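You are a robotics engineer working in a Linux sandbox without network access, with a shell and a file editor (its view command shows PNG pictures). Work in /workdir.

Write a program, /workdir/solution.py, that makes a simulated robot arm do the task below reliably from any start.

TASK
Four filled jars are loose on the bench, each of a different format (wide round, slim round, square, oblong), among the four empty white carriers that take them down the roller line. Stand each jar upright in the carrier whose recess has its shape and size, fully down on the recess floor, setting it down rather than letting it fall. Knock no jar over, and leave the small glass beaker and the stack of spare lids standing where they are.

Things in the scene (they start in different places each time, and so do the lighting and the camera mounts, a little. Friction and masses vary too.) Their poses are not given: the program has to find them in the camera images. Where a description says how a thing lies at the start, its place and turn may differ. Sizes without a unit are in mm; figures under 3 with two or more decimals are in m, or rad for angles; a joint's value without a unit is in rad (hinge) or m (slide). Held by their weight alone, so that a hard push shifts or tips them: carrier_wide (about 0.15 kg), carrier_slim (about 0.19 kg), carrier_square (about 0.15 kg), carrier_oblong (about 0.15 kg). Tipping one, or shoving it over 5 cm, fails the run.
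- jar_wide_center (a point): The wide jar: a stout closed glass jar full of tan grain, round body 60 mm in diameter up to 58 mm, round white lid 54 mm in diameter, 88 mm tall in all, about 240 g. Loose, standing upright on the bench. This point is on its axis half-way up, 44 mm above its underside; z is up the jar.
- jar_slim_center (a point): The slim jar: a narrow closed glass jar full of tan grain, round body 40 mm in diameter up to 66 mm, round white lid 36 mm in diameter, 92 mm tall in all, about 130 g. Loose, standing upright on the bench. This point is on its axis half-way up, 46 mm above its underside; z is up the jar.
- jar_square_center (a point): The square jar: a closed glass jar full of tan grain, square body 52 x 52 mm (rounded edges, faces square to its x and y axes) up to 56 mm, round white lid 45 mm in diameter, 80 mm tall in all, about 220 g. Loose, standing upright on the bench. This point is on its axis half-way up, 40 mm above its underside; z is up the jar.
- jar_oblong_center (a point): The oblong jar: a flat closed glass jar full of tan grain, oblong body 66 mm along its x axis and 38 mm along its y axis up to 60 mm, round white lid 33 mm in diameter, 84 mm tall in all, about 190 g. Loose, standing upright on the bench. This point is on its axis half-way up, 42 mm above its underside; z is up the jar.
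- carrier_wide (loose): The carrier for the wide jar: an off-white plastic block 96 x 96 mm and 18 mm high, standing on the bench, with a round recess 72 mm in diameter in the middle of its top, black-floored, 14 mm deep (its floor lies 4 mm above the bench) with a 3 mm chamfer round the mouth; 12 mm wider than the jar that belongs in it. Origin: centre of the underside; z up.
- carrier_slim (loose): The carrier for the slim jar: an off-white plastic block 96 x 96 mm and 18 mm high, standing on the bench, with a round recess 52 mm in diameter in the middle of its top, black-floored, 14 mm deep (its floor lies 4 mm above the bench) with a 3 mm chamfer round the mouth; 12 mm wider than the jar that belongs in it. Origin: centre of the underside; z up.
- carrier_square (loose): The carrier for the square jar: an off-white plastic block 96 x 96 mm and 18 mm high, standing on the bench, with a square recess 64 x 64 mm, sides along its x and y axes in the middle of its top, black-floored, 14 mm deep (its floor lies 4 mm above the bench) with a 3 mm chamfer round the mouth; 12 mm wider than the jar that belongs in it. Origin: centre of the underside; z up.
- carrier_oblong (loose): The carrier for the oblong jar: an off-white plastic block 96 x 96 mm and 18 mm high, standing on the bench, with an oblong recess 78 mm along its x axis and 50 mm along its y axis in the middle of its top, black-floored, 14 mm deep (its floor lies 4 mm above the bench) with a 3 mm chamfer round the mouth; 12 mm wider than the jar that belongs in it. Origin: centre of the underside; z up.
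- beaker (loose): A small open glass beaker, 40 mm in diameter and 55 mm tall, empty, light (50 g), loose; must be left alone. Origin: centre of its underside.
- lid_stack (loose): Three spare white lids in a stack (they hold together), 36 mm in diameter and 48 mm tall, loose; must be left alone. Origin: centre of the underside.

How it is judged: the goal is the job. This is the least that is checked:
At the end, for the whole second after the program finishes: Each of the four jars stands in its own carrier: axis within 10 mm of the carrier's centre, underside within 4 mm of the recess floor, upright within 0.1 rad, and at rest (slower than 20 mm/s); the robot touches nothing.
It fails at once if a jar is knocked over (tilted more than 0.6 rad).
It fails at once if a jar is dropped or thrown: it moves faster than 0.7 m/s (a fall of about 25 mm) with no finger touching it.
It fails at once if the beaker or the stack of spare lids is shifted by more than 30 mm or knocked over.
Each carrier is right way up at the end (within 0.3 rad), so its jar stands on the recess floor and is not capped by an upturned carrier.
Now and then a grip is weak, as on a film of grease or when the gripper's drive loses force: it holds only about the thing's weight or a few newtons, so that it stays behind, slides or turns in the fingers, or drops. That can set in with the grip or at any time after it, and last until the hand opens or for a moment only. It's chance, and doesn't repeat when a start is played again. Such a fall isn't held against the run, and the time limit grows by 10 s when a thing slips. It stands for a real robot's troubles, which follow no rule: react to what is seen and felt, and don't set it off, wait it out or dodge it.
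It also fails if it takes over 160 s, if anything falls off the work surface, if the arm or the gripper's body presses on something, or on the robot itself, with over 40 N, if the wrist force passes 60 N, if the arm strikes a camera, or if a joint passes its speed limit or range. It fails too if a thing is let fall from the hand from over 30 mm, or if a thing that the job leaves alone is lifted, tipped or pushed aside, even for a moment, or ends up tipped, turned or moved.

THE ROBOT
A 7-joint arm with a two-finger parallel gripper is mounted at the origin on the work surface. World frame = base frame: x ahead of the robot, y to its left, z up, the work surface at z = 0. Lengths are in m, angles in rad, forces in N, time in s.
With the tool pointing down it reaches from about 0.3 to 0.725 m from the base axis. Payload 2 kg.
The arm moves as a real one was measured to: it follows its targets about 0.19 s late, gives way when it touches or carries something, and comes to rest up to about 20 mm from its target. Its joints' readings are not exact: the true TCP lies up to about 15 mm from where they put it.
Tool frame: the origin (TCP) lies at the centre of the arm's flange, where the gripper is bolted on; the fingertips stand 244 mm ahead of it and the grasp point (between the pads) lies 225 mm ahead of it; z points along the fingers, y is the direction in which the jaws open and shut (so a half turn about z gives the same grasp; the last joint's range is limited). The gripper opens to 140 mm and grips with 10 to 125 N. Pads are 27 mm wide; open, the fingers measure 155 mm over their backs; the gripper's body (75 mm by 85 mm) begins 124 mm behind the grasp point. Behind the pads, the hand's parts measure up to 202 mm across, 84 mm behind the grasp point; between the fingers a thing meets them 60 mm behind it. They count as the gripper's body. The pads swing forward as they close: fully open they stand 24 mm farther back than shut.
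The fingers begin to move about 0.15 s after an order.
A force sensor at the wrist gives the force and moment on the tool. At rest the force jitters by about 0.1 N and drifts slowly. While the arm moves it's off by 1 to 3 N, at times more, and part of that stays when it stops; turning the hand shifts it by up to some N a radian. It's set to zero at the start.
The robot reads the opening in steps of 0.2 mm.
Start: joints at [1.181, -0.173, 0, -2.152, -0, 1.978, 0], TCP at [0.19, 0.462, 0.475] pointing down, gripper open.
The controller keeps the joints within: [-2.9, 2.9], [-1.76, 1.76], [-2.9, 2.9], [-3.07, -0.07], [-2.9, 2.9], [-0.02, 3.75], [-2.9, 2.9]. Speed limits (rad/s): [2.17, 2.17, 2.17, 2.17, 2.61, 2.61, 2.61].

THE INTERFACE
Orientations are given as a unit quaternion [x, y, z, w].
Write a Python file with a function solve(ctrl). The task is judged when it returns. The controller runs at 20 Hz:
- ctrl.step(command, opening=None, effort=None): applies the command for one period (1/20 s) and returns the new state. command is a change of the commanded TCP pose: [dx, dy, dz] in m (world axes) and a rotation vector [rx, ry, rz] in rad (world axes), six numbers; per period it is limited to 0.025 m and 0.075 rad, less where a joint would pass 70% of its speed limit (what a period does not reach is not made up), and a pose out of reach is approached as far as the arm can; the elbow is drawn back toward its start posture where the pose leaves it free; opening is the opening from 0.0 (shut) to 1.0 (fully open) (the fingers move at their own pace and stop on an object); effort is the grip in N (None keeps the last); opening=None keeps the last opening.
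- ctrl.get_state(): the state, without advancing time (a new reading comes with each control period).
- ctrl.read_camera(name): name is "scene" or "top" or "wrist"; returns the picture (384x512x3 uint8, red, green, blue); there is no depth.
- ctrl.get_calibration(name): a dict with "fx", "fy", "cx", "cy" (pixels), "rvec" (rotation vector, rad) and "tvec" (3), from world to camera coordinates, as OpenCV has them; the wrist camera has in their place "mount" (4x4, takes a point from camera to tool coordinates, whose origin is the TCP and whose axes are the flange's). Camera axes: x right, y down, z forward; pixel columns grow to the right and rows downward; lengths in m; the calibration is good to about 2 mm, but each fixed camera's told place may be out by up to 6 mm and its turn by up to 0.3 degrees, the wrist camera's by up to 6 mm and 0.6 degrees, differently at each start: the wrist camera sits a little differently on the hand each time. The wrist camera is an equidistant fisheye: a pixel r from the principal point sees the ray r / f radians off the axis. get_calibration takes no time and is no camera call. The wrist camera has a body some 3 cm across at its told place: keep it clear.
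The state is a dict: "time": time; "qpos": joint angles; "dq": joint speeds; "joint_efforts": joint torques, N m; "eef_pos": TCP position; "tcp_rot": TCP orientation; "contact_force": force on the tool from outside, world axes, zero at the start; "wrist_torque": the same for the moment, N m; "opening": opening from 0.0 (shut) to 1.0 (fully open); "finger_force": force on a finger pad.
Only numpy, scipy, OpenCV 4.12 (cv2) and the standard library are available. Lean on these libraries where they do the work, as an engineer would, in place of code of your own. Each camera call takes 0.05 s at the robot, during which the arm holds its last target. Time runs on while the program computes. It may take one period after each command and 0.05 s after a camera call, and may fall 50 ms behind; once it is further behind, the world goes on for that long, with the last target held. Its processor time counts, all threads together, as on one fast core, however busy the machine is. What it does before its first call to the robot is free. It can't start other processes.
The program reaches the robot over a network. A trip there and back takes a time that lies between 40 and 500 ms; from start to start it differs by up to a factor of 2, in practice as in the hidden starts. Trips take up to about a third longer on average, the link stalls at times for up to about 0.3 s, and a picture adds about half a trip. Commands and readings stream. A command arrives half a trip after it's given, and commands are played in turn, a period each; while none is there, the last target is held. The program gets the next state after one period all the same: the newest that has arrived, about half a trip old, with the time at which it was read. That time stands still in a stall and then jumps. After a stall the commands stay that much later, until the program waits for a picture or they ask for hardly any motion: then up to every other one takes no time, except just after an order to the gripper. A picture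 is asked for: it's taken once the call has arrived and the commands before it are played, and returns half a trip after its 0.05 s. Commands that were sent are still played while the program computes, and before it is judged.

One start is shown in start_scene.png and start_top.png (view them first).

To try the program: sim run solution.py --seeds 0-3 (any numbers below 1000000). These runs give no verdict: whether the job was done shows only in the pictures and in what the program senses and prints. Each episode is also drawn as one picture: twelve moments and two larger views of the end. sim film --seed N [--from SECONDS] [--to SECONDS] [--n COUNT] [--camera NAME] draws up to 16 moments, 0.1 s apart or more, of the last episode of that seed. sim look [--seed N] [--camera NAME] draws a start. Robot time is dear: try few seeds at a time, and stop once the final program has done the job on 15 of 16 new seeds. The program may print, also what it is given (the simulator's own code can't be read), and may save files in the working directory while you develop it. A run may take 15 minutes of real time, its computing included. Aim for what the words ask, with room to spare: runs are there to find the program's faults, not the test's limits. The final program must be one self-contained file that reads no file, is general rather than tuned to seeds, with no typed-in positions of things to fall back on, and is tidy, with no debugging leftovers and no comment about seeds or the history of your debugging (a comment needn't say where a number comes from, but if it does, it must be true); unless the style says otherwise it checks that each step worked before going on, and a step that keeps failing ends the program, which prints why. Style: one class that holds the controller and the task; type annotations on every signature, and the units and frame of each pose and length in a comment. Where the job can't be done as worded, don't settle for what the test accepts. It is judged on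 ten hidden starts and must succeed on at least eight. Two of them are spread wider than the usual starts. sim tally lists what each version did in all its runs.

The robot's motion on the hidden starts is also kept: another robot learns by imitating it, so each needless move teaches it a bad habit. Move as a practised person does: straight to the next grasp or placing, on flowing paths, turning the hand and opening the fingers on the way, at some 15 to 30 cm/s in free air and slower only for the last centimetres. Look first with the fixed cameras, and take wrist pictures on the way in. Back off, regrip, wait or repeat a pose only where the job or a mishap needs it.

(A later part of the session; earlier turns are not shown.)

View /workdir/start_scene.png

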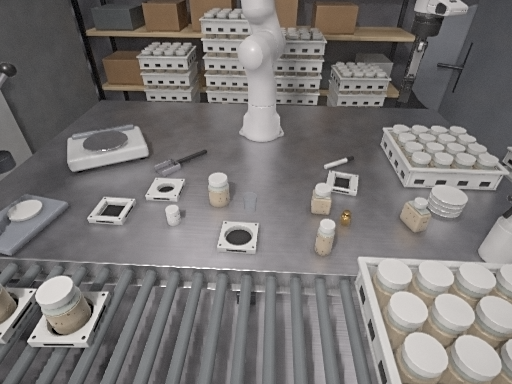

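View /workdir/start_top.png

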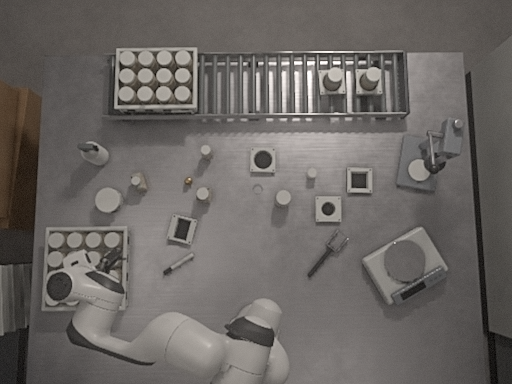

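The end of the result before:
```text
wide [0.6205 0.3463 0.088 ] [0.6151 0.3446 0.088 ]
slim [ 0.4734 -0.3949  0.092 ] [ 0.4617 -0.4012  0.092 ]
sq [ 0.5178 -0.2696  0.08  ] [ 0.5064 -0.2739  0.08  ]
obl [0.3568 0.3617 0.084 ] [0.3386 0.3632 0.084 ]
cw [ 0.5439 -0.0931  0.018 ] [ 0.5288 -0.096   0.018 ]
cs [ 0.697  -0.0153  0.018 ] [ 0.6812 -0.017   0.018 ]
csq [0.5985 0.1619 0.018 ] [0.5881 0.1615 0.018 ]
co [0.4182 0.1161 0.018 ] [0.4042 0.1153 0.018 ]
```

```bash
cd /workdir; cat > dev/probe2.py <<'E'
import numpy as np, cv2, pickle, time, os
from scipy.spatial.transform import Rotation as R
def solve(ctrl):
    L=[];P=[]
    cal={n:ctrl.get_calibration(n) for n in ('scene','top','wrist')}
    s=ctrl.get_state(); cp=s['eef_pos'].copy(); cr=R.from_quat(s['tcp_rot'])
    def step(p,r,o=None,e=None):
        nonlocal cp,cr,s
        s=ctrl.step(np.r_[p-cp,(r*cr.inv()).as_rotvec()],o,e); cp=p.copy();cr=r
        L.append(dict(s,cp=cp,cq=cr.as_quat(),o=o))
    def down(y): return R.from_euler('z',y)*R.from_euler('x',np.pi)
    def move(p,y,T,o=None):
        p0,r0=cp.copy(),cr; w=(down(y)*r0.inv()).as_rotvec(); n=int(T*20)
        for i in range(1,n+1):
            t=i/n;u=t**3*(10-15*t+6*t*t); step(p0+u*(np.array(p)-p0),R.from_rotvec(u*w)*r0,o)
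    def hold(T,o=None,e=None):
        for i in range(int(T*20)): step(cp,cr,o,e)
    def pic(n='wrist'):
        im=ctrl.read_camera(n);P.append((n,im,ctrl.get_state(),len(L)))
    pic()
    move([.59,.16,.42],.3,2.2); pic(); hold(.8); pic()
    move([.41,.116,.38],0,1.5,.6); hold(.8); pic()
    move([.511,-.272,.38],-.5,2.2); hold(.8); pic()
    for d in ([.004,0,0],[.004,0,0],[0,.004,0],[0,.004,0],[-.008,-.008,0]):
        move(cp+d,-.5,.2); hold(.6)
    move([.511,-.272,.335],-.5,.8); hold(.6); pic()
    move([.511,-.272,.30],-.5,.8); hold(.6); pic()
    hold(1.2,0,40); pic()
    move([.511,-.272,.40],-.5,1); hold(.5); pic()
    move([.592,.16,.40],0,2.2); hold(.6); pic()
    move([.592,.16,.345],0,.8); hold(.6); pic();pic('scene');pic('top')
    move([.511,-.272,.42],-.5,2.2); move([.511,-.272,.325],-.5,1); hold(.5)
    f0=s['contact_force'][2]
    for i in range(60):
        step(cp-[0,0,.001],cr)
        if s['contact_force'][2]-f0>10: break
    hold(.6);pic();hold(1,.6); move([.511,-.272,.40],-.5,1);hold(.3);pic()
    pickle.dump((cal,L,P),open('/workdir/data/dyn.pkl','wb'))
E
sim run dev/probe2.py --seeds 0
cat > dev/v2.py <<'E'
import pickle,cv2,numpy as np
from scipy.spatial.transform import Rotation as R
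np.set_printoptions(precision=1,suppress=True,linewidth=200)
cal,L,P=pickle.load(open('data/dyn.pkl','rb'))
for i,s in enumerate(L):
    if i%3==0 or i>len(L)-90 and i<len(L)-50: print(i,'%.2f'%s['time'],s['cp']*1e3,(s['eef_pos']-s['cp'])*1e3,np.degrees((R.from_quat(s['tcp_rot'])*R.from_quat(s['cq']).inv()).as_rotvec()),s['contact_force'],'%.1f %.1f'%(s['opening']*140,s['finger_force']))
ims=[p[1][...,::-1] for p in P]; ims+=[ims[0]*0]*(-len(ims)%3)
cv2.imwrite('pics/w.png',np.vstack([np.hstack(ims[i:i+3]) for i in range(0,len(ims),3)]))
E
python3 dev/v2.py
```

View /workdir/pics/w.png

```text
seed 0: ran (35.72 s, 0.1 s of it while the program computed)
  peaks (forces smoothed over 0.04 s; joint_speed as a share of its limit): {'wrist_N': 12.13, 'joint_speed': 0.39}
seed 0 drawn, picture: /workdir/pics/film_3_0.png
1 run
0 0.21 [190.1 462.7 473.3] [-0.  0.  0.] [ 0. -0.  0.] [-0.  0.  0.] 140.0 0.0
3 0.37 [192.7 460.7 472.9] [-2.6  2.   0.4] [0.  0.  0.3] [-0.  -0.2 -0.1] 140.0 0.0
6 0.51 [202.6 453.3 471.6] [-12.5   9.5   1.7] [-0.   0.   1.6] [-0.  -0.  -0.1] 140.0 0.0
9 0.67 [222.5 438.2 468.9] [-30.7  23.7   3.9] [-0.   0.1  3.9] [-0.8  0.5  0.4] 140.0 0.0
12 0.82 [252.9 415.2 464.9] [-51.6  41.7   5.7] [-0.2  0.3  6.5] [-1.9  0.7  0.5] 140.0 0.0
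15 0.96 [292.8 385.  459.6] [-71.1  60.4   6.8] [-0.5  0.8  9. ] [-1.6  0.5 -0.2] 140.0 0.0
18 1.11 [339.5 349.6 453.4] [-84.9  74.6   8. ] [-0.6  1.1 10.6] [-0.5  1.3 -0.5] 140.0 0.0
21 1.26 [390.  311.4 446.6] [-93.6  82.1   9.7] [-0.6  1.1 11.5] [-0.5  0.7  0. ] 140.0 0.0
24 1.41 [440.5 273.1 439.9] [-98.1  81.1  12.3] [-0.2  1.  11.9] [ 0.3  1.2 -0.7] 140.0 0.0
27 1.57 [487.3 237.7 433.7] [-96.6  69.7  13.4] [ 0.5  0.7 11.1] [ 0.2 -0.2 -0. ] 140.0 0.0
30 1.72 [527.2 207.6 428.4] [-92.1  57.   11.5] [ 0.5  0.4 10. ] [ 1.7  0.3 -0.5] 140.0 0.0
33 1.87 [557.6 184.5 424.3] [-79.9  43.7   9.7] [0.  0.  8.1] [ 2.  -1.1 -0.3] 140.0 0.0
36 2.02 [577.5 169.5 421.7] [-61.9  30.1   7. ] [-0.1 -0.1  5.7] [ 1.9 -1.4  0. ] 140.0 0.0
39 2.17 [587.4 162.  420.3] [-41.1  16.8   3.1] [-0.2 -0.3  3.2] [ 1.9 -1.5 -0.4] 140.0 0.0
42 2.32 [590. 160. 420.] [-22.1   5.4  -1.1] [-0.4 -0.6  1. ] [ 2.2 -1.1  0.4] 140.0 0.0
45 2.68 [590. 160. 420.] [-5.1 -1.6 -4.5] [-0.6 -1.  -0.4] [ 1.9 -1.4 -0.3] 140.0 0.0
48 2.83 [590. 160. 420.] [-5.  -0.5 -3.9] [-0.5 -1.  -0.3] [ 1.6 -1.3 -0.1] 140.0 0.0
51 2.98 [590. 160. 420.] [-4.9  0.1 -3.9] [-0.4 -1.  -0.2] [ 1.9 -1.2 -0. ] 140.0 0.0
54 3.12 [590. 160. 420.] [-4.7  0.1 -4.2] [-0.3 -1.  -0.2] [ 2.1 -1.2 -0.4] 140.0 0.0
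57 3.27 [590. 160. 420.] [-4.4 -0.1 -4.4] [-0.1 -0.9 -0.2] [ 2.  -1.3 -0.2] 140.0 0.0
60 3.65 [589.9 160.  420. ] [-3.9  0.  -4.8] [ 0.2 -0.8 -0.2] [ 1.5 -1.2 -0.1] 140.0 0.0
63 3.81 [586.5 159.2 419.2] [-0.4  0.7 -4. ] [ 0.3 -0.8  0.1] [ 1.4 -1.4 -0.5] 140.0 0.0
66 3.96 [574.4 156.2 416.5] [11.7  3.9 -1.4] [ 0.3 -0.7  1.3] [ 1.6 -1.3 -0.5] 119.7 0.0
69 4.11 [552.2 150.8 411.6] [33.9  9.2  3.1] [ 0.4 -0.7  3.5] [ 1.8 -0.9  0.4] 84.8 0.0
72 4.25 [522.2 143.4 404.9] [59.9 14.9  5.7] [ 0.4 -0.1  5.6] [ 3.2 -1.4  0.6] 83.9 0.0
75 4.41 [488.8 135.3 397.5] [76.7 18.4  6.2] [0.2 1.  6.7] [ 2.1 -0.4 -0.2] 83.9 0.0
78 4.56 [457.1 127.5 390.5] [82.2 19.6  7.3] [0.1 1.5 6.9] [ 2.9 -0.5 -0.8] 83.9 0.0
81 4.71 [431.9 121.4 384.9] [74.9 18.   7.1] [0.1 1.7 6.3] [ 1.9 -2.1  0.4] 83.9 0.0
84 4.86 [416.4 117.6 381.4] [57.3 14.   4.7] [0.3 1.9 4.9] [ 1.9 -2.4 -0.5] 83.9 0.0
87 5.00 [410.5 116.1 380.1] [36.3  9.2  1.4] [0.4 1.9 3.3] [ 1.6 -2.3 -0.4] 83.9 0.0
90 5.15 [410. 116. 380.] [17.   4.6 -1.6] [0.6 1.8 1.9] [ 0.2 -2.4 -0.8] 83.9 0.0
93 5.31 [410. 116. 380.] [ 6.9  2.1 -2.6] [0.7 1.6 1.3] [ 1.8 -2.2 -0.8] 83.9 0.0
96 5.46 [410. 116. 380.] [ 4.5  1.2 -2.7] [0.7 1.4 1.1] [ 1.8 -2.1 -0.2] 83.9 0.0
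99 5.61 [410. 116. 380.] [ 4.5  1.1 -2.8] [0.7 1.4 1.1] [ 2.1 -1.8 -0.2] 83.9 0.0
102 5.76 [410. 116. 380.] [ 4.5  1.1 -2.7] [0.6 1.3 1.1] [ 2.2 -2.  -0.3] 83.9 0.0
105 5.91 [410. 116. 380.] [ 4.5  1.1 -2.6] [0.5 1.3 1.1] [ 2.1 -1.8 -0.3] 83.9 0.0
108 6.28 [410.3 114.9 380. ] [ 4.2  2.1 -2.6] [0.4 1.2 1.1] [ 1.9 -1.7 -0.5] 83.9 0.0
111 6.42 [412.1 108.1 380. ] [ 2.4  8.9 -2.6] [0.4 1.2 1.6] [ 2.  -1.7 -0.6] 83.9 0.0
114 6.58 [416.2  92.1 380. ] [-1.4 23.6 -2.6] [0.3 1.2 2.6] [ 1.7 -1.4 -0.4] 83.9 0.0
117 6.72 [423.  66. 380.] [-6.7 44.  -2.6] [0.4 1.2 3.7] [ 2.2 -1.2 -0.1] 83.9 0.0
120 6.88 [432.3  30.2 380. ] [-12.4  65.3  -2.6] [0.4 1.2 4.5] [ 2.2 -0.8  0.6] 83.9 0.0
123 7.03 [443.7 -13.3 380. ] [-18.3  83.1  -2.6] [0.3 1.  5. ] [ 2.5 -1.8 -0.1] 83.9 0.0
126 7.18 [456.2 -61.5 380. ] [-25.5  93.8  -2.6] [0.5 0.7 5.7] [ 1.6 -0.9  0.1] 83.9 0.0
129 7.33 [ 469.1 -110.9  380. ] [-32.5 101.1  -0.9] [0.8 0.2 6.3] [ 2.3 -1.7 -0.3] 83.9 0.0
132 7.48 [ 481.3 -157.9  380. ] [-34.9  97.5   1.4] [ 1.  -0.2  6. ] [ 1.9 -1.7 -0.1] 83.9 0.0
135 7.62 [ 492.  -199.1  380. ] [-35.1  92.6   2.4] [ 0.5 -0.5  5.8] [ 1.5 -2.4 -0.9] 83.9 0.0
138 7.78 [ 500.5 -231.8  380. ] [-31.5  76.5   2.3] [-0.1 -0.6  4.7] [ 2.3 -2.4 -0.3] 83.9 0.0
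141 7.93 [ 506.5 -254.6  380. ] [-26.3  58.9   1.3] [-0.5 -0.9  3.4] [ 2.  -2.2  0.4] 83.9 0.0
144 8.07 [ 509.8 -267.2  380. ] [-20.1  41.   -0.3] [-0.8 -1.1  2. ] [ 2.3 -2.9 -0.3] 83.9 0.0
147 8.23 [ 510.9 -271.7  380. ] [-13.2  21.1  -2.1] [-1.1 -1.   0.6] [ 1.9 -4.   0.4] 83.9 0.0
150 8.38 [ 511. -272.  380.] [-8.8  8.3 -3.1] [-1.2 -0.8 -0.3] [ 1.8 -4.4 -0.3] 83.9 0.0
153 8.53 [ 511. -272.  380.] [-5.8  3.1 -3.6] [-1.3 -0.6 -0.7] [ 1.9 -3.5 -0.2] 83.9 0.0
156 8.68 [ 511. -272.  380.] [-4.3  3.1 -3.6] [-1.2 -0.6 -0.6] [ 1.9 -3.4 -0.3] 83.9 0.0
159 8.83 [ 511. -272.  380.] [-3.7  3.6 -3.5] [-1.1 -0.6 -0.5] [ 1.9 -3.2 -0.2] 83.9 0.0
162 8.98 [ 511. -272.  380.] [-3.6  3.5 -3.6] [-1.  -0.7 -0.5] [ 1.6 -3.4  0.2] 83.9 0.0
165 9.13 [ 511. -272.  380.] [-3.5  3.4 -3.8] [-0.9 -0.7 -0.5] [ 1.6 -3.4 -0. ] 83.9 0.0
168 9.49 [ 514.6 -272.   380. ] [-7.   3.2 -4. ] [-0.7 -0.8 -0.5] [ 1.7 -3.5 -0.1] 83.9 0.0
171 9.64 [ 515. -272.  380.] [-7.2  3.2 -3.9] [-0.7 -0.8 -0.5] [ 1.9 -3.8 -0. ] 83.9 0.0
174 9.80 [ 515. -272.  380.] [-5.5  3.7 -3. ] [-0.6 -0.9 -0.4] [ 1.9 -3.4  0. ] 83.9 0.0
177 9.95 [ 515. -272.  380.] [-4.3  3.9 -2.9] [-0.6 -1.  -0.3] [ 1.9 -3.5  0.4] 83.9 0.0
180 10.10 [ 515. -272.  380.] [-4.   3.7 -3.2] [-0.5 -1.  -0.3] [ 1.8 -3.6  0.3] 83.9 0.0
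183 10.24 [ 517. -272.  380.] [-6.1  3.5 -3.3] [-0.5 -1.  -0.3] [ 1.8 -3.5  0.4] 83.9 0.0
186 10.40 [ 519. -272.  380.] [-8.   3.4 -3.4] [-0.4 -1.  -0.3] [ 1.6 -3.4  0.2] 83.9 0.0
189 10.55 [ 519. -272.  380.] [-6.6  3.6 -3. ] [-0.3 -1.1 -0.2] [ 1.8 -3.3  0.2] 83.9 0.0
192 10.70 [ 519. -272.  380.] [-4.7  3.7 -3. ] [-0.3 -1.1 -0.1] [ 2.3 -3.3  0.3] 83.9 0.0
195 10.84 [ 519. -272.  380.] [-4.1  3.6 -3.3] [-0.3 -1.1 -0.1] [ 1.9 -3.3  0.2] 83.9 0.0
198 10.99 [ 519.  -271.6  380. ] [-4.   2.9 -3.5] [-0.2 -1.1 -0.1] [ 1.6 -3.1  0.1] 83.9 0.0
201 11.14 [ 519. -268.  380.] [-4.  -0.7 -3.4] [-0.1 -1.2 -0.1] [ 1.5 -3.4  0.2] 83.9 0.0
204 11.29 [ 519. -268.  380.] [-3.7 -0.2 -3.5] [-0.1 -1.2 -0.1] [ 1.2 -3.7 -0.2] 83.9 0.0
207 11.45 [ 519. -268.  380.] [-2.7  1.9 -3.6] [ 0.  -1.2  0.2] [ 1.7 -3.2 -0.4] 83.9 0.0
210 11.60 [ 519. -268.  380.] [-2.3  2.6 -3.7] [ 0.1 -1.2  0.3] [ 1.7 -3.1 -0.1] 83.9 0.0
213 11.75 [ 519. -268.  380.] [-2.4  2.3 -3.8] [ 0.1 -1.2  0.2] [ 1.9 -3.4 -0.1] 83.9 0.0
216 11.90 [ 519.  -264.4  380. ] [-2.5 -1.5 -3.8] [ 0.1 -1.2  0.2] [ 2.1 -3.3 -0.3] 83.9 0.0
219 12.04 [ 519. -264.  380.] [-2.5 -1.7 -3.9] [ 0.2 -1.3  0.2] [ 1.8 -3.5 -0.2] 83.9 0.0
222 12.20 [ 519. -264.  380.] [-1.5  0.2 -4. ] [ 0.2 -1.3  0.4] [ 2.1 -3.3  0. ] 83.9 0.0
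225 12.35 [ 519. -264.  380.] [-0.9  1.4 -4. ] [ 0.3 -1.3  0.6] [ 1.8 -2.9 -0. ] 83.9 0.0
228 12.50 [ 519. -264.  380.] [-0.9  1.3 -4. ] [ 0.3 -1.3  0.6] [ 1.9 -3.   0.2] 83.9 0.0
231 12.64 [ 515. -268.  380.] [ 2.9  5.  -4.1] [ 0.3 -1.3  0.6] [ 1.8 -3.   0.1] 83.9 0.0
234 12.80 [ 511. -272.  380.] [ 6.8  8.8 -4.1] [ 0.3 -1.3  0.6] [ 2.1 -2.5  0.1] 83.9 0.0
237 12.95 [ 511. -272.  380.] [ 4.8  5.  -4.1] [ 0.2 -1.2  0.2] [ 2.  -3.5  0.2] 83.9 0.0
240 13.10 [ 511. -272.  380.] [ 2.1 -0.1 -4.2] [ 0.2 -1.1 -0.3] [ 1.9 -3.2 -0.2] 83.9 0.0
243 13.25 [ 511. -272.  380.] [ 1.6 -1.  -4.2] [ 0.2 -1.1 -0.4] [ 1.8 -3.3  0.1] 83.9 0.0
246 13.40 [ 511.  -272.   379.9] [ 2.1 -0.1 -4.1] [ 0.2 -1.2 -0.3] [ 1.5 -3.2  0.1] 83.9 0.0
249 13.55 [ 511.  -272.   375.3] [2.3 0.3 0.4] [ 0.2 -1.2 -0.2] [ 1.5 -3.   0. ] 83.9 0.0
252 13.70 [ 511.  -272.   362.7] [ 2.2  0.2 13. ] [ 0.2 -1.2 -0.2] [ 1.6 -3.2 -0.1] 83.9 0.0
255 13.85 [ 511.  -272.   347.4] [ 1.6  0.3 26.6] [ 0.3 -1.  -0.2] [ 1.7 -3.2  1.1] 83.9 0.0
258 14.00 [ 511.  -272.   337.2] [ 0.2  0.9 27.6] [ 0.7 -0.3 -0.2] [ 1.9 -2.7  1.1] 83.9 0.0
261 14.14 [ 511. -272.  335.] [-0.1  1.  15.7] [ 0.8  0.1 -0.2] [ 1.9 -2.8 -0.4] 83.9 0.0
264 14.30 [ 511. -272.  335.] [0.3 0.8 2.2] [ 0.8  0.3 -0.3] [ 1.8 -3.1 -0.7] 83.9 0.0
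267 14.44 [ 511. -272.  335.] [ 0.8  0.7 -2. ] [ 0.9  0.4 -0.2] [ 2.1 -3.4 -0.6] 83.9 0.0
270 14.59 [ 511. -272.  335.] [ 0.9  0.6 -1.9] [ 0.9  0.3 -0.2] [ 1.9 -3.4 -0.2] 83.9 0.0
273 14.74 [ 511. -272.  335.] [ 0.9  0.6 -1.9] [ 0.9  0.3 -0.2] [ 1.9 -3.5 -0.3] 83.9 0.0
276 15.12 [ 511.  -272.   333.3] [ 0.9  0.5 -0.2] [ 0.9  0.3 -0.2] [ 1.9 -3.6 -0.2] 83.9 0.0
279 15.26 [ 511.  -272.   325.4] [0.9 0.5 7.7] [ 0.9  0.3 -0.2] [ 1.8 -3.5 -0.1] 83.9 0.0
282 15.42 [ 511.  -272.   313.4] [ 0.9  0.5 19.3] [ 0.9  0.2 -0.2] [ 1.5 -3.6  0.4] 83.9 0.0
285 15.57 [ 511.  -272.   303.6] [ 0.4  0.7 23.9] [ 0.8  0.1 -0.2] [ 2.2 -3.6  0.5] 83.9 0.0
288 15.71 [ 511.  -272.   300.1] [ 0.   0.9 16.6] [ 0.7  0.1 -0.3] [ 2.6 -3.   0.7] 83.9 0.0
291 15.87 [ 511. -272.  300.] [0.1 0.9 4.4] [ 0.8  0.3 -0.3] [ 1.8 -2.8 -0.6] 83.9 0.0
294 16.01 [ 511. -272.  300.] [ 0.4  0.5 -0.7] [ 0.8  0.4 -0.3] [ 1.7 -3.1 -0.2] 83.9 0.0
297 16.16 [ 511. -272.  300.] [ 0.5  0.4 -1.1] [ 0.8  0.4 -0.3] [ 1.6 -2.9 -0.2] 83.9 0.1
300 16.31 [ 511. -272.  300.] [ 0.5  0.4 -1.1] [ 0.8  0.4 -0.3] [ 1.5 -3.4  0.1] 83.9 0.1
303 16.68 [ 511. -272.  300.] [ 0.4  0.3 -1.1] [ 0.8  0.4 -0.2] [ 1.5 -3.  -0.1] 83.9 0.1
306 16.83 [ 511. -272.  300.] [ 0.5  0.3 -1.1] [ 0.8  0.4 -0.2] [ 1.5 -3.  -0.1] 83.9 0.1
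309 16.98 [ 511. -272.  300.] [ 0.3 -0.3 -0.7] [ 0.7  0.3 -0.2] [-1.3 -2.2  8. ] 54.7 38.3
312 17.13 [ 511. -272.  300.] [ 0.7  0.2 -0.4] [ 0.6  0.2 -0.1] [ 1.8 -3.2  0.9] 54.3 38.0
315 17.28 [ 511. -272.  300.] [ 0.9  0.3 -0.7] [ 0.5  0.2 -0. ] [ 1.8 -3.   0.7] 49.0 47.3
318 17.43 [ 511. -272.  300.] [ 0.9  0.3 -0.6] [ 0.5  0.2 -0.1] [ 1.6 -3.2  1. ] 49.0 47.3
321 17.58 [ 511. -272.  300.] [ 0.8  0.2 -0.7] [ 0.5  0.2 -0.1] [ 1.5 -3.2  1.2] 49.0 47.4
324 17.73 [ 511. -272.  300.] [ 0.8  0.2 -0.7] [ 0.5  0.2 -0.1] [ 1.5 -3.1  1.1] 49.0 47.4
327 18.10 [ 511.  -272.   300.9] [ 0.8  0.1 -1.5] [ 0.6  0.1 -0.1] [ 1.5 -3.2  1.6] 49.0 47.4
330 18.25 [ 511.  -272.   310.4] [  0.8   0.1 -11. ] [ 0.6  0.1 -0.1] [ 1.4 -3.2  1.8] 49.0 47.4
333 18.41 [ 511.  -272.   331.7] [  0.8   0.1 -32.4] [ 0.6  0.1 -0.1] [ 1.8 -3.5  0.1] 49.0 47.3
336 18.55 [ 511.  -272.   359.3] [  0.9   0.1 -58.7] [ 0.5  0.  -0.1] [ 1.5 -3.  -3.3] 49.0 47.1
339 18.71 [ 511.  -272.   383.7] [  2.2   0.  -69.6] [ 0.5 -0.2 -0. ] [ 1.9 -3.  -3.9] 49.0 47.1
342 18.85 [ 511.  -272.   397.3] [  3.3  -0.3 -57.4] [ 0.5 -0.4  0. ] [ 1.9 -3.  -3.1] 49.0 47.1
345 19.01 [ 511. -272.  400.] [  2.9  -0.2 -29.3] [ 0.5 -0.8  0.1] [ 1.7 -3.7 -1.9] 49.0 47.1
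348 19.16 [ 511. -272.  400.] [  1.4   0.3 -12. ] [ 0.4 -1.   0.1] [ 1.4 -3.2 -0.9] 49.0 47.1
351 19.31 [ 511. -272.  400.] [ 0.7  0.7 -8.9] [ 0.4 -1.   0.1] [ 1.8 -3.1 -3.1] 49.0 47.1
354 19.45 [ 511. -272.  400.] [ 0.5  0.7 -9.1] [ 0.5 -0.9  0.1] [ 1.7 -3.2 -2.6] 49.0 47.1
357 19.82 [ 511.1 -271.6  400. ] [ 0.4  0.4 -9.2] [ 0.5 -0.9  0.1] [ 1.9 -3.1 -2.5] 49.0 47.1
360 19.98 [ 512.  -266.7  400. ] [-0.6 -4.6 -9.2] [ 0.5 -0.9 -0.3] [ 1.8 -3.2 -2.5] 49.0 47.1
363 20.13 [ 514.6 -252.6  400. ] [ -2.9 -18.1  -9.2] [ 0.5 -0.9 -1.1] [ 1.8 -3.4 -2.3] 49.0 47.1
366 20.28 [ 519.4 -227.3  400. ] [ -5.8 -39.6  -9.3] [ 0.6 -0.8 -2.4] [ 1.4 -4.4 -2.2] 49.0 47.1
369 20.43 [ 526.2 -190.8  400. ] [ -7.4 -65.3  -9.7] [ 0.8 -0.8 -3.6] [ 1.8 -4.4 -2.1] 49.0 47.1
372 20.57 [ 534.8 -144.9  400. ] [ -8.7 -90.1 -11.3] [ 1.1 -0.6 -4.8] [ 1.8 -4.7 -2.4] 49.0 47.1
375 20.73 [544.6 -92.6 400. ] [  -8.6 -103.   -12. ] [ 1.4 -0.2 -5.6] [ 0.9 -4.2 -3.2] 49.0 47.1
378 20.88 [554.9 -37.6 400. ] [  -9.2 -108.7  -11.1] [ 1.5  0.  -6.1] [ 2.1 -4.  -2.7] 49.0 47.1
381 21.03 [565.  16. 400.] [ -10.2 -106.8   -9.9] [ 1.5  0.1 -6.2] [ 1.5 -3.1 -2.7] 49.0 47.1
384 21.18 [574.1  64.4 400. ] [ -13.2 -101.1   -9.5] [ 1.4  0.2 -5.9] [ 2.7 -3.1 -2. ] 49.0 47.1
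387 21.33 [581.6 104.3 400. ] [-18.9 -83.5  -8.3] [ 1.2  0.2 -4.8] [ 2.5 -2.  -2.3] 49.0 47.1
390 21.48 [587.  133.4 400. ] [-21.4 -65.   -5.9] [ 1.  -0.3 -3.6] [ 1.4 -1.7 -2.1] 49.0 47.1
393 21.63 [590.3 151.2 400. ] [-19.  -44.5  -5.4] [ 1.  -0.6 -2.1] [ 2.2 -1.  -2.6] 49.0 47.1
396 21.77 [591.8 158.8 400. ] [-14.8 -26.2  -6.5] [ 1.1 -0.6 -0.8] [ 2.3 -0.5 -2.4] 49.0 47.1
399 21.93 [592. 160. 400.] [-9.9 -9.6 -7.9] [ 1.2 -0.5  0.4] [ 2.2 -1.1 -1.5] 49.0 47.1
402 22.07 [592. 160. 400.] [-7.1 -2.3 -8.6] [ 1.3 -0.4  0.9] [ 2.  -1.4 -2.2] 49.0 47.1
405 22.23 [592. 160. 400.] [-5.5 -1.4 -8.6] [ 1.2 -0.4  0.9] [ 1.6 -1.7 -2.2] 49.0 47.1
408 22.38 [592. 160. 400.] [-4.8 -2.5 -8.4] [ 1.  -0.4  0.8] [ 2.1 -1.5 -2.2] 49.0 47.1
411 22.53 [592. 160. 400.] [-4.5 -2.9 -8.4] [ 0.9 -0.4  0.7] [ 2.1 -1.7 -2.3] 49.0 47.1
414 22.90 [592.  160.  397.3] [-4.5 -2.3 -6. ] [ 0.6 -0.5  0.8] [ 2.  -1.7 -2.4] 49.0 47.1
417 23.05 [592.  160.  384.9] [-4.4 -2.4  6.4] [ 0.6 -0.5  0.7] [ 1.8 -1.9 -2.1] 49.0 47.1
420 23.20 [592.  160.  366.1] [-4.2 -2.6 23.6] [ 0.5 -0.4  0.7] [ 1.3 -1.6 -1.7] 49.0 47.1
423 23.35 [592.  160.  350.7] [-3.5 -2.4 31. ] [0.3 0.3 0.7] [ 1.9 -1.7 -1.5] 49.0 47.1
426 23.50 [592.  160.  345.1] [-1.6 -2.  20.3] [0.3 0.8 0.7] [ 1.9 -1.3 -2.4] 49.0 47.1
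429 23.66 [592. 160. 345.] [-0.3 -1.9  1.5] [0.3 1.1 0.7] [ 1.5 -2.2 -3.5] 49.0 47.1
432 23.80 [592. 160. 345.] [ 0.3 -1.7 -7.1] [0.3 1.3 0.7] [ 2.2 -1.8 -3.4] 49.0 47.1
435 23.96 [592. 160. 345.] [ 0.6 -1.5 -7.8] [0.2 1.2 0.7] [ 2.2 -1.6 -2.6] 49.0 47.1
438 24.10 [592. 160. 345.] [ 0.7 -1.3 -7.9] [0.1 1.1 0.7] [ 2.1 -1.9 -2.8] 49.0 47.1
441 24.92 [591.9 159.6 345.1] [ 0.8 -0.9 -8.2] [-0.2  1.1  0.7] [ 1.9 -2.  -2.4] 49.0 47.1
444 25.06 [591.  154.7 345.9] [ 1.7  4.  -9.1] [-0.2  1.1  1. ] [ 2.  -2.  -2.2] 49.0 47.1
447 25.21 [588.4 140.6 348.4] [  4.5  17.6 -11.6] [-0.3  1.1  1.9] [ 1.8 -1.6 -2.3] 49.0 47.1
450 25.36 [583.6 115.3 352.8] [ 10.3  39.  -16.1] [-0.4  1.   3.2] [ 1.6 -1.1 -2.5] 49.0 47.1
453 25.52 [576.8  78.8 359.1] [ 18.3  62.8 -21.9] [-0.7  1.   4.4] [ 2.4 -1.3 -3.2] 49.0 47.1
456 25.67 [568.2  32.9 367.1] [ 24.9  85.6 -26.6] [-1.   1.1  5.2] [ 1.5 -0.5 -2.5] 49.0 47.1
459 25.81 [558.4 -19.4 376.1] [ 30.3 103.3 -29.3] [-1.1  1.1  6.1] [ 1.9 -1.  -2.7] 49.0 47.0
462 25.96 [548.1 -74.4 385.7] [ 33.4 109.6 -29.9] [-1.1  0.9  6.6] [ 2.3 -1.7 -2. ] 49.0 47.1
465 26.11 [ 538. -128.  395.] [ 33.6 107.5 -29.4] [-1.2  0.5  6.6] [ 2.9 -2.8 -1.8] 49.0 47.1
468 26.27 [ 528.9 -176.4  403.4] [ 29.9  95.5 -27.5] [-1.3  0.1  5.9] [ 1.9 -2.4 -2.8] 49.0 47.1
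471 26.41 [ 521.4 -216.3  410.3] [ 24.7  84.  -25.8] [-1.3  0.   5.2] [ 2.9 -3.9 -2. ] 49.0 47.1
474 26.56 [ 516.  -245.4  415.4] [ 15.3  65.7 -24.3] [-1.3  0.   3.9] [ 2.  -3.5 -2.5] 49.0 47.1
477 26.71 [ 512.7 -263.2  418.5] [  6.9  45.4 -20.3] [-1.2 -0.   2.4] [ 1.5 -3.8 -2.7] 49.0 47.1
480 26.86 [ 511.2 -270.8  419.8] [ -0.3  26.2 -13.6] [-1.1 -0.2  1. ] [ 0.6 -4.  -2.3] 49.0 47.1
483 26.92 [ 511. -272.  420.] [ -2.4  20.  -11.2] [-1.1 -0.3  0.5] [ 1.5 -3.7 -2.4] 49.0 47.1
486 27.17 [ 511.  -272.   417.5] [-5.6  4.3 -4.4] [-1.1 -0.3 -0.7] [ 1.8 -3.7 -2.2] 49.0 47.1
489 27.32 [ 511.  -272.   404.5] [-4.8  3.3  7.6] [-1.1 -0.2 -0.8] [ 2.2 -2.9 -2.7] 49.0 47.1
492 27.47 [ 511.  -272.   381.3] [-4.2  3.5 30.1] [-1.1 -0.2 -0.7] [ 2.  -3.1 -2.1] 49.0 47.1
495 27.62 [ 511.  -272.   355.2] [-3.8  3.7 54.8] [-1.  -0.1 -0.7] [ 1.8 -2.8 -1.6] 49.0 47.1
498 27.76 [ 511.  -272.   334.8] [-3.   3.3 68.1] [-0.7  0.5 -0.7] [ 1.5 -3.  -1.1] 49.0 47.1
501 27.92 [ 511.  -272.   325.8] [-1.1  2.5 57.5] [-0.6  0.9 -0.8] [ 2.4 -4.  -1.6] 49.0 47.1
504 28.06 [ 511. -272.  325.] [-0.2  2.1 32.2] [-0.5  1.1 -0.8] [ 2.4 -3.7 -2. ] 49.0 47.1
507 28.22 [ 511. -272.  325.] [0.2 2.  6.2] [-0.5  1.5 -0.8] [ 1.2 -2.9 -3.4] 49.0 47.1
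510 28.37 [ 511. -272.  325.] [ 0.6  1.8 -6.3] [-0.5  1.7 -0.7] [ 1.8 -3.2 -3.1] 49.0 47.1
513 28.52 [ 511. -272.  325.] [ 0.9  1.5 -7.7] [-0.4  1.6 -0.7] [ 2.1 -3.7 -2.5] 49.0 47.1
516 28.67 [ 511. -272.  322.] [ 1.   1.3 -4.7] [-0.4  1.5 -0.8] [ 2.4 -3.2 -2.6] 49.0 47.1
519 28.82 [ 511. -272.  319.] [ 1.   1.3 -1.8] [-0.3  1.4 -0.8] [ 2.1 -3.2 -2.6] 49.0 47.1
522 28.96 [ 511. -272.  316.] [1.  1.2 1.1] [-0.2  1.4 -0.8] [ 2.  -3.1 -2.3] 49.0 47.1
525 29.12 [ 511. -272.  313.] [1.1 1.2 4. ] [-0.2  1.3 -0.8] [ 2.2 -3.4 -2.2] 49.0 47.1
528 29.27 [ 511. -272.  310.] [0.8 1.4 6. ] [-0.2  1.2 -0.8] [ 2.  -3.4 -2.2] 49.0 47.1
529 29.31 [ 511. -272.  309.] [0.7 1.4 6.5] [-0.2  1.1 -0.8] [ 1.7 -3.3 -2. ] 49.0 47.1
530 29.36 [ 511. -272.  308.] [0.5 1.5 6.6] [-0.1  1.1 -0.8] [ 1.9 -3.5 -2. ] 49.0 47.1
531 29.41 [ 511. -272.  307.] [0.4 1.6 6.7] [-0.1  1.1 -0.8] [ 1.8 -3.6 -2. ] 49.0 47.1
532 29.47 [ 511. -272.  306.] [0.3 1.6 6.5] [-0.1  1.1 -0.8] [ 2.  -3.1 -2.3] 49.0 47.1
533 29.52 [ 511. -272.  305.] [0.3 1.6 6.4] [-0.1  1.1 -0.8] [ 1.6 -2.9 -2.3] 49.0 47.1
534 29.56 [ 511. -272.  304.] [0.3 1.6 6.4] [-0.1  1.1 -0.8] [ 1.6 -3.  -2.5] 49.0 47.1
535 29.61 [ 511. -272.  303.] [0.3 1.6 6.3] [-0.1  1.1 -0.8] [ 1.7 -2.9 -2.8] 49.0 47.1
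536 29.66 [ 511. -272.  302.] [0.3 1.6 6.2] [-0.1  1.1 -0.8] [ 2.  -3.4 -2.7] 49.0 47.1
537 29.71 [ 511. -272.  301.] [0.3 1.6 6.2] [-0.1  1.1 -0.8] [ 2.2 -3.2 -2.7] 49.0 47.1
538 29.77 [ 511. -272.  300.] [0.3 1.6 5.9] [-0.   1.1 -0.8] [ 1.9 -2.9 -2.4] 49.0 47.1
539 29.81 [ 511. -272.  299.] [0.3 1.6 6.1] [-0.   1.1 -0.8] [ 1.9 -2.6 -2.3] 49.0 47.1
540 29.87 [ 511. -272.  298.] [0.3 1.6 5.9] [-0.   1.1 -0.8] [ 1.7 -3.1 -2.2] 49.0 47.1
541 29.91 [ 511. -272.  297.] [0.3 1.6 6.1] [-0.   1.1 -0.8] [ 1.9 -2.9 -2.7] 49.0 47.1
542 29.97 [ 511. -272.  296.] [0.4 1.6 6. ] [-0.   1.1 -0.8] [ 2.  -2.8 -2.2] 49.0 47.1
543 30.02 [ 511. -272.  295.] [0.4 1.6 6. ] [ 0.   1.1 -0.8] [ 1.9 -3.1 -2.4] 49.0 47.1
544 30.06 [ 511. -272.  294.] [0.4 1.6 6.2] [ 0.   1.1 -0.8] [ 2.  -3.4 -2.1] 49.0 47.1
545 30.12 [ 511. -272.  293.] [0.4 1.6 6.1] [ 0.   1.1 -0.8] [ 0.5 -2.4  4.1] 49.0 47.8
546 30.15 [ 511. -272.  292.] [0.4 1.6 7. ] [ 0.   1.  -0.8] [ 1.2 -3.1  1.3] 49.0 47.3
547 30.15 [ 511. -272.  291.] [0.4 1.6 8. ] [ 0.   1.  -0.8] [ 1.2 -3.1  1.3] 49.0 47.3
548 30.15 [ 511. -272.  290.] [0.4 1.6 9. ] [ 0.   1.  -0.8] [ 1.2 -3.1  1.3] 49.0 47.3
549 30.15 [ 511. -272.  289.] [ 0.4  1.6 10. ] [ 0.   1.  -0.8] [ 1.2 -3.1  1.3] 49.0 47.3
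550 30.36 [ 511. -272.  288.] [ 0.5  1.2 11.1] [ 0.   0.9 -0.8] [ 1.  -2.9  2.2] 49.0 47.5
551 30.41 [ 511. -272.  287.] [ 0.5  1.2 12. ] [ 0.   0.8 -0.8] [ 1.2 -2.9  2.7] 49.0 47.5
552 30.47 [ 511. -272.  286.] [ 0.5  1.1 13. ] [ 0.   0.8 -0.8] [ 1.1 -2.6  3.5] 49.0 47.6
553 30.51 [ 511. -272.  285.] [ 0.5  1.1 14. ] [ 0.   0.8 -0.8] [ 0.8 -2.7  4. ] 49.0 47.6
554 30.57 [ 511. -272.  284.] [ 0.5  1.  15. ] [ 0.   0.7 -0.8] [ 0.6 -2.8  4.9] 49.0 47.7
555 30.61 [ 511. -272.  283.] [ 0.5  0.9 16. ] [ 0.   0.7 -0.8] [ 0.7 -2.7  5.4] 49.0 47.7
556 30.66 [ 511. -272.  282.] [ 0.5  0.9 17. ] [ 0.   0.6 -0.8] [ 0.6 -2.7  6.2] 49.0 47.8
557 30.72 [ 511. -272.  281.] [ 0.5  0.8 17.9] [-0.   0.6 -0.8] [ 0.1 -2.3  6.8] 49.0 47.9
558 30.76 [ 511. -272.  280.] [ 0.5  0.8 18.9] [-0.   0.6 -0.8] [ 0.1 -2.4  7.5] 49.0 47.9
559 30.82 [ 511. -272.  280.] [ 0.5  0.7 18.9] [-0.   0.5 -0.8] [-0.  -2.5  8.2] 49.2 48.0
560 30.86 [ 511. -272.  280.] [ 0.5  0.7 18.9] [-0.   0.5 -0.8] [-0.1 -2.3  8.7] 49.2 48.0
561 30.91 [ 511. -272.  280.] [ 0.5  0.6 18.9] [-0.   0.5 -0.8] [-0.4 -2.4  9.4] 49.2 48.1
562 30.97 [ 511. -272.  280.] [ 0.6  0.6 18.9] [-0.   0.4 -0.8] [-0.5 -2.3  9.9] 49.2 48.1
563 31.02 [ 511. -272.  280.] [ 0.6  0.5 18.8] [-0.   0.4 -0.9] [-0.5 -2.3 10.6] 49.2 48.2
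564 31.06 [ 511. -272.  280.] [ 0.6  0.5 18.8] [-0.   0.3 -0.9] [-0.6 -2.4 11.1] 49.2 48.2
565 31.11 [ 511. -272.  280.] [ 0.6  0.4 18.8] [-0.   0.3 -0.9] [-0.7 -2.3 11.5] 49.2 48.3
566 31.16 [ 511. -272.  280.] [ 0.6  0.4 18.8] [-0.1  0.3 -0.9] [-0.7 -2.1 11.8] 49.2 48.3
567 31.22 [ 511. -272.  280.] [ 0.6  0.3 18.8] [-0.1  0.2 -0.9] [-0.5 -2.3 11.8] 49.2 48.3
570 31.37 [ 511. -272.  280.] [ 0.6  0.2 18.8] [-0.   0.2 -0.9] [-0.6 -2.4 11.6] 49.2 48.3
573 31.90 [ 511. -272.  280.] [ 0.5 -0.3 18.8] [ 0.   0.1 -0.9] [-0.7 -2.5 11.6] 49.2 48.3
576 32.05 [ 511. -272.  280.] [ 0.4 -0.1 17.7] [ 0.   0.1 -0.9] [ 2.  -3.2  1.9] 57.0 0.0
579 32.20 [ 511. -272.  280.] [0.  1.3 6. ] [ 0.2  0.4 -0.8] [ 1.7 -3.1 -0.7] 83.9 0.0
582 32.34 [ 511. -272.  280.] [ 0.4  1.7 -1. ] [ 0.3  0.6 -0.8] [ 1.9 -3.2 -0.8] 83.9 0.0
585 32.50 [ 511. -272.  280.] [ 0.4  1.6 -1.8] [ 0.3  0.6 -0.8] [ 1.7 -2.8 -0.1] 83.9 0.0
588 32.64 [ 511. -272.  280.] [ 0.4  1.4 -1.8] [ 0.3  0.6 -0.8] [ 1.8 -3.4  0.1] 83.9 0.0
591 32.80 [ 511.  -272.   280.1] [ 0.4  1.4 -1.9] [ 0.3  0.6 -0.8] [ 1.8 -3.2 -0. ] 83.9 0.0
594 32.95 [ 511. -272.  287.] [ 0.4  1.4 -8.8] [ 0.3  0.6 -0.8] [ 1.8 -3.3  0. ] 83.9 0.0
597 33.10 [ 511.  -272.   308.2] [  0.4   1.4 -30. ] [ 0.4  0.6 -0.8] [ 1.6 -3.2  0.4] 83.9 0.0
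600 33.24 [ 511. -272.  340.] [  0.8   1.3 -59.9] [ 0.3  0.4 -0.8] [ 2.  -3.1 -1.5] 83.9 0.0
603 33.39 [ 511.  -272.   371.8] [  2.7   0.5 -77.4] [ 0.  -0.3 -0.8] [ 1.  -2.9 -1.1] 83.9 0.0
606 33.54 [ 511. -272.  393.] [  4.3  -0.1 -68.1] [ 0.1 -0.5 -0.8] [ 1.8 -3.9 -0.2] 83.9 0.0
609 33.70 [ 511.  -272.   399.9] [  4.  -0. -37.] [ 0.1 -0.9 -0.7] [ 2.4 -2.8  1. ] 83.9 0.0
612 33.85 [ 511. -272.  400.] [  2.2   0.8 -11.7] [ 0.1 -1.3 -0.7] [ 2.4 -4.   1.8] 83.9 0.0
615 34.00 [ 511. -272.  400.] [ 1.   1.3 -3.7] [ 0.1 -1.4 -0.7] [ 2.  -3.6  0.7] 83.9 0.0
```

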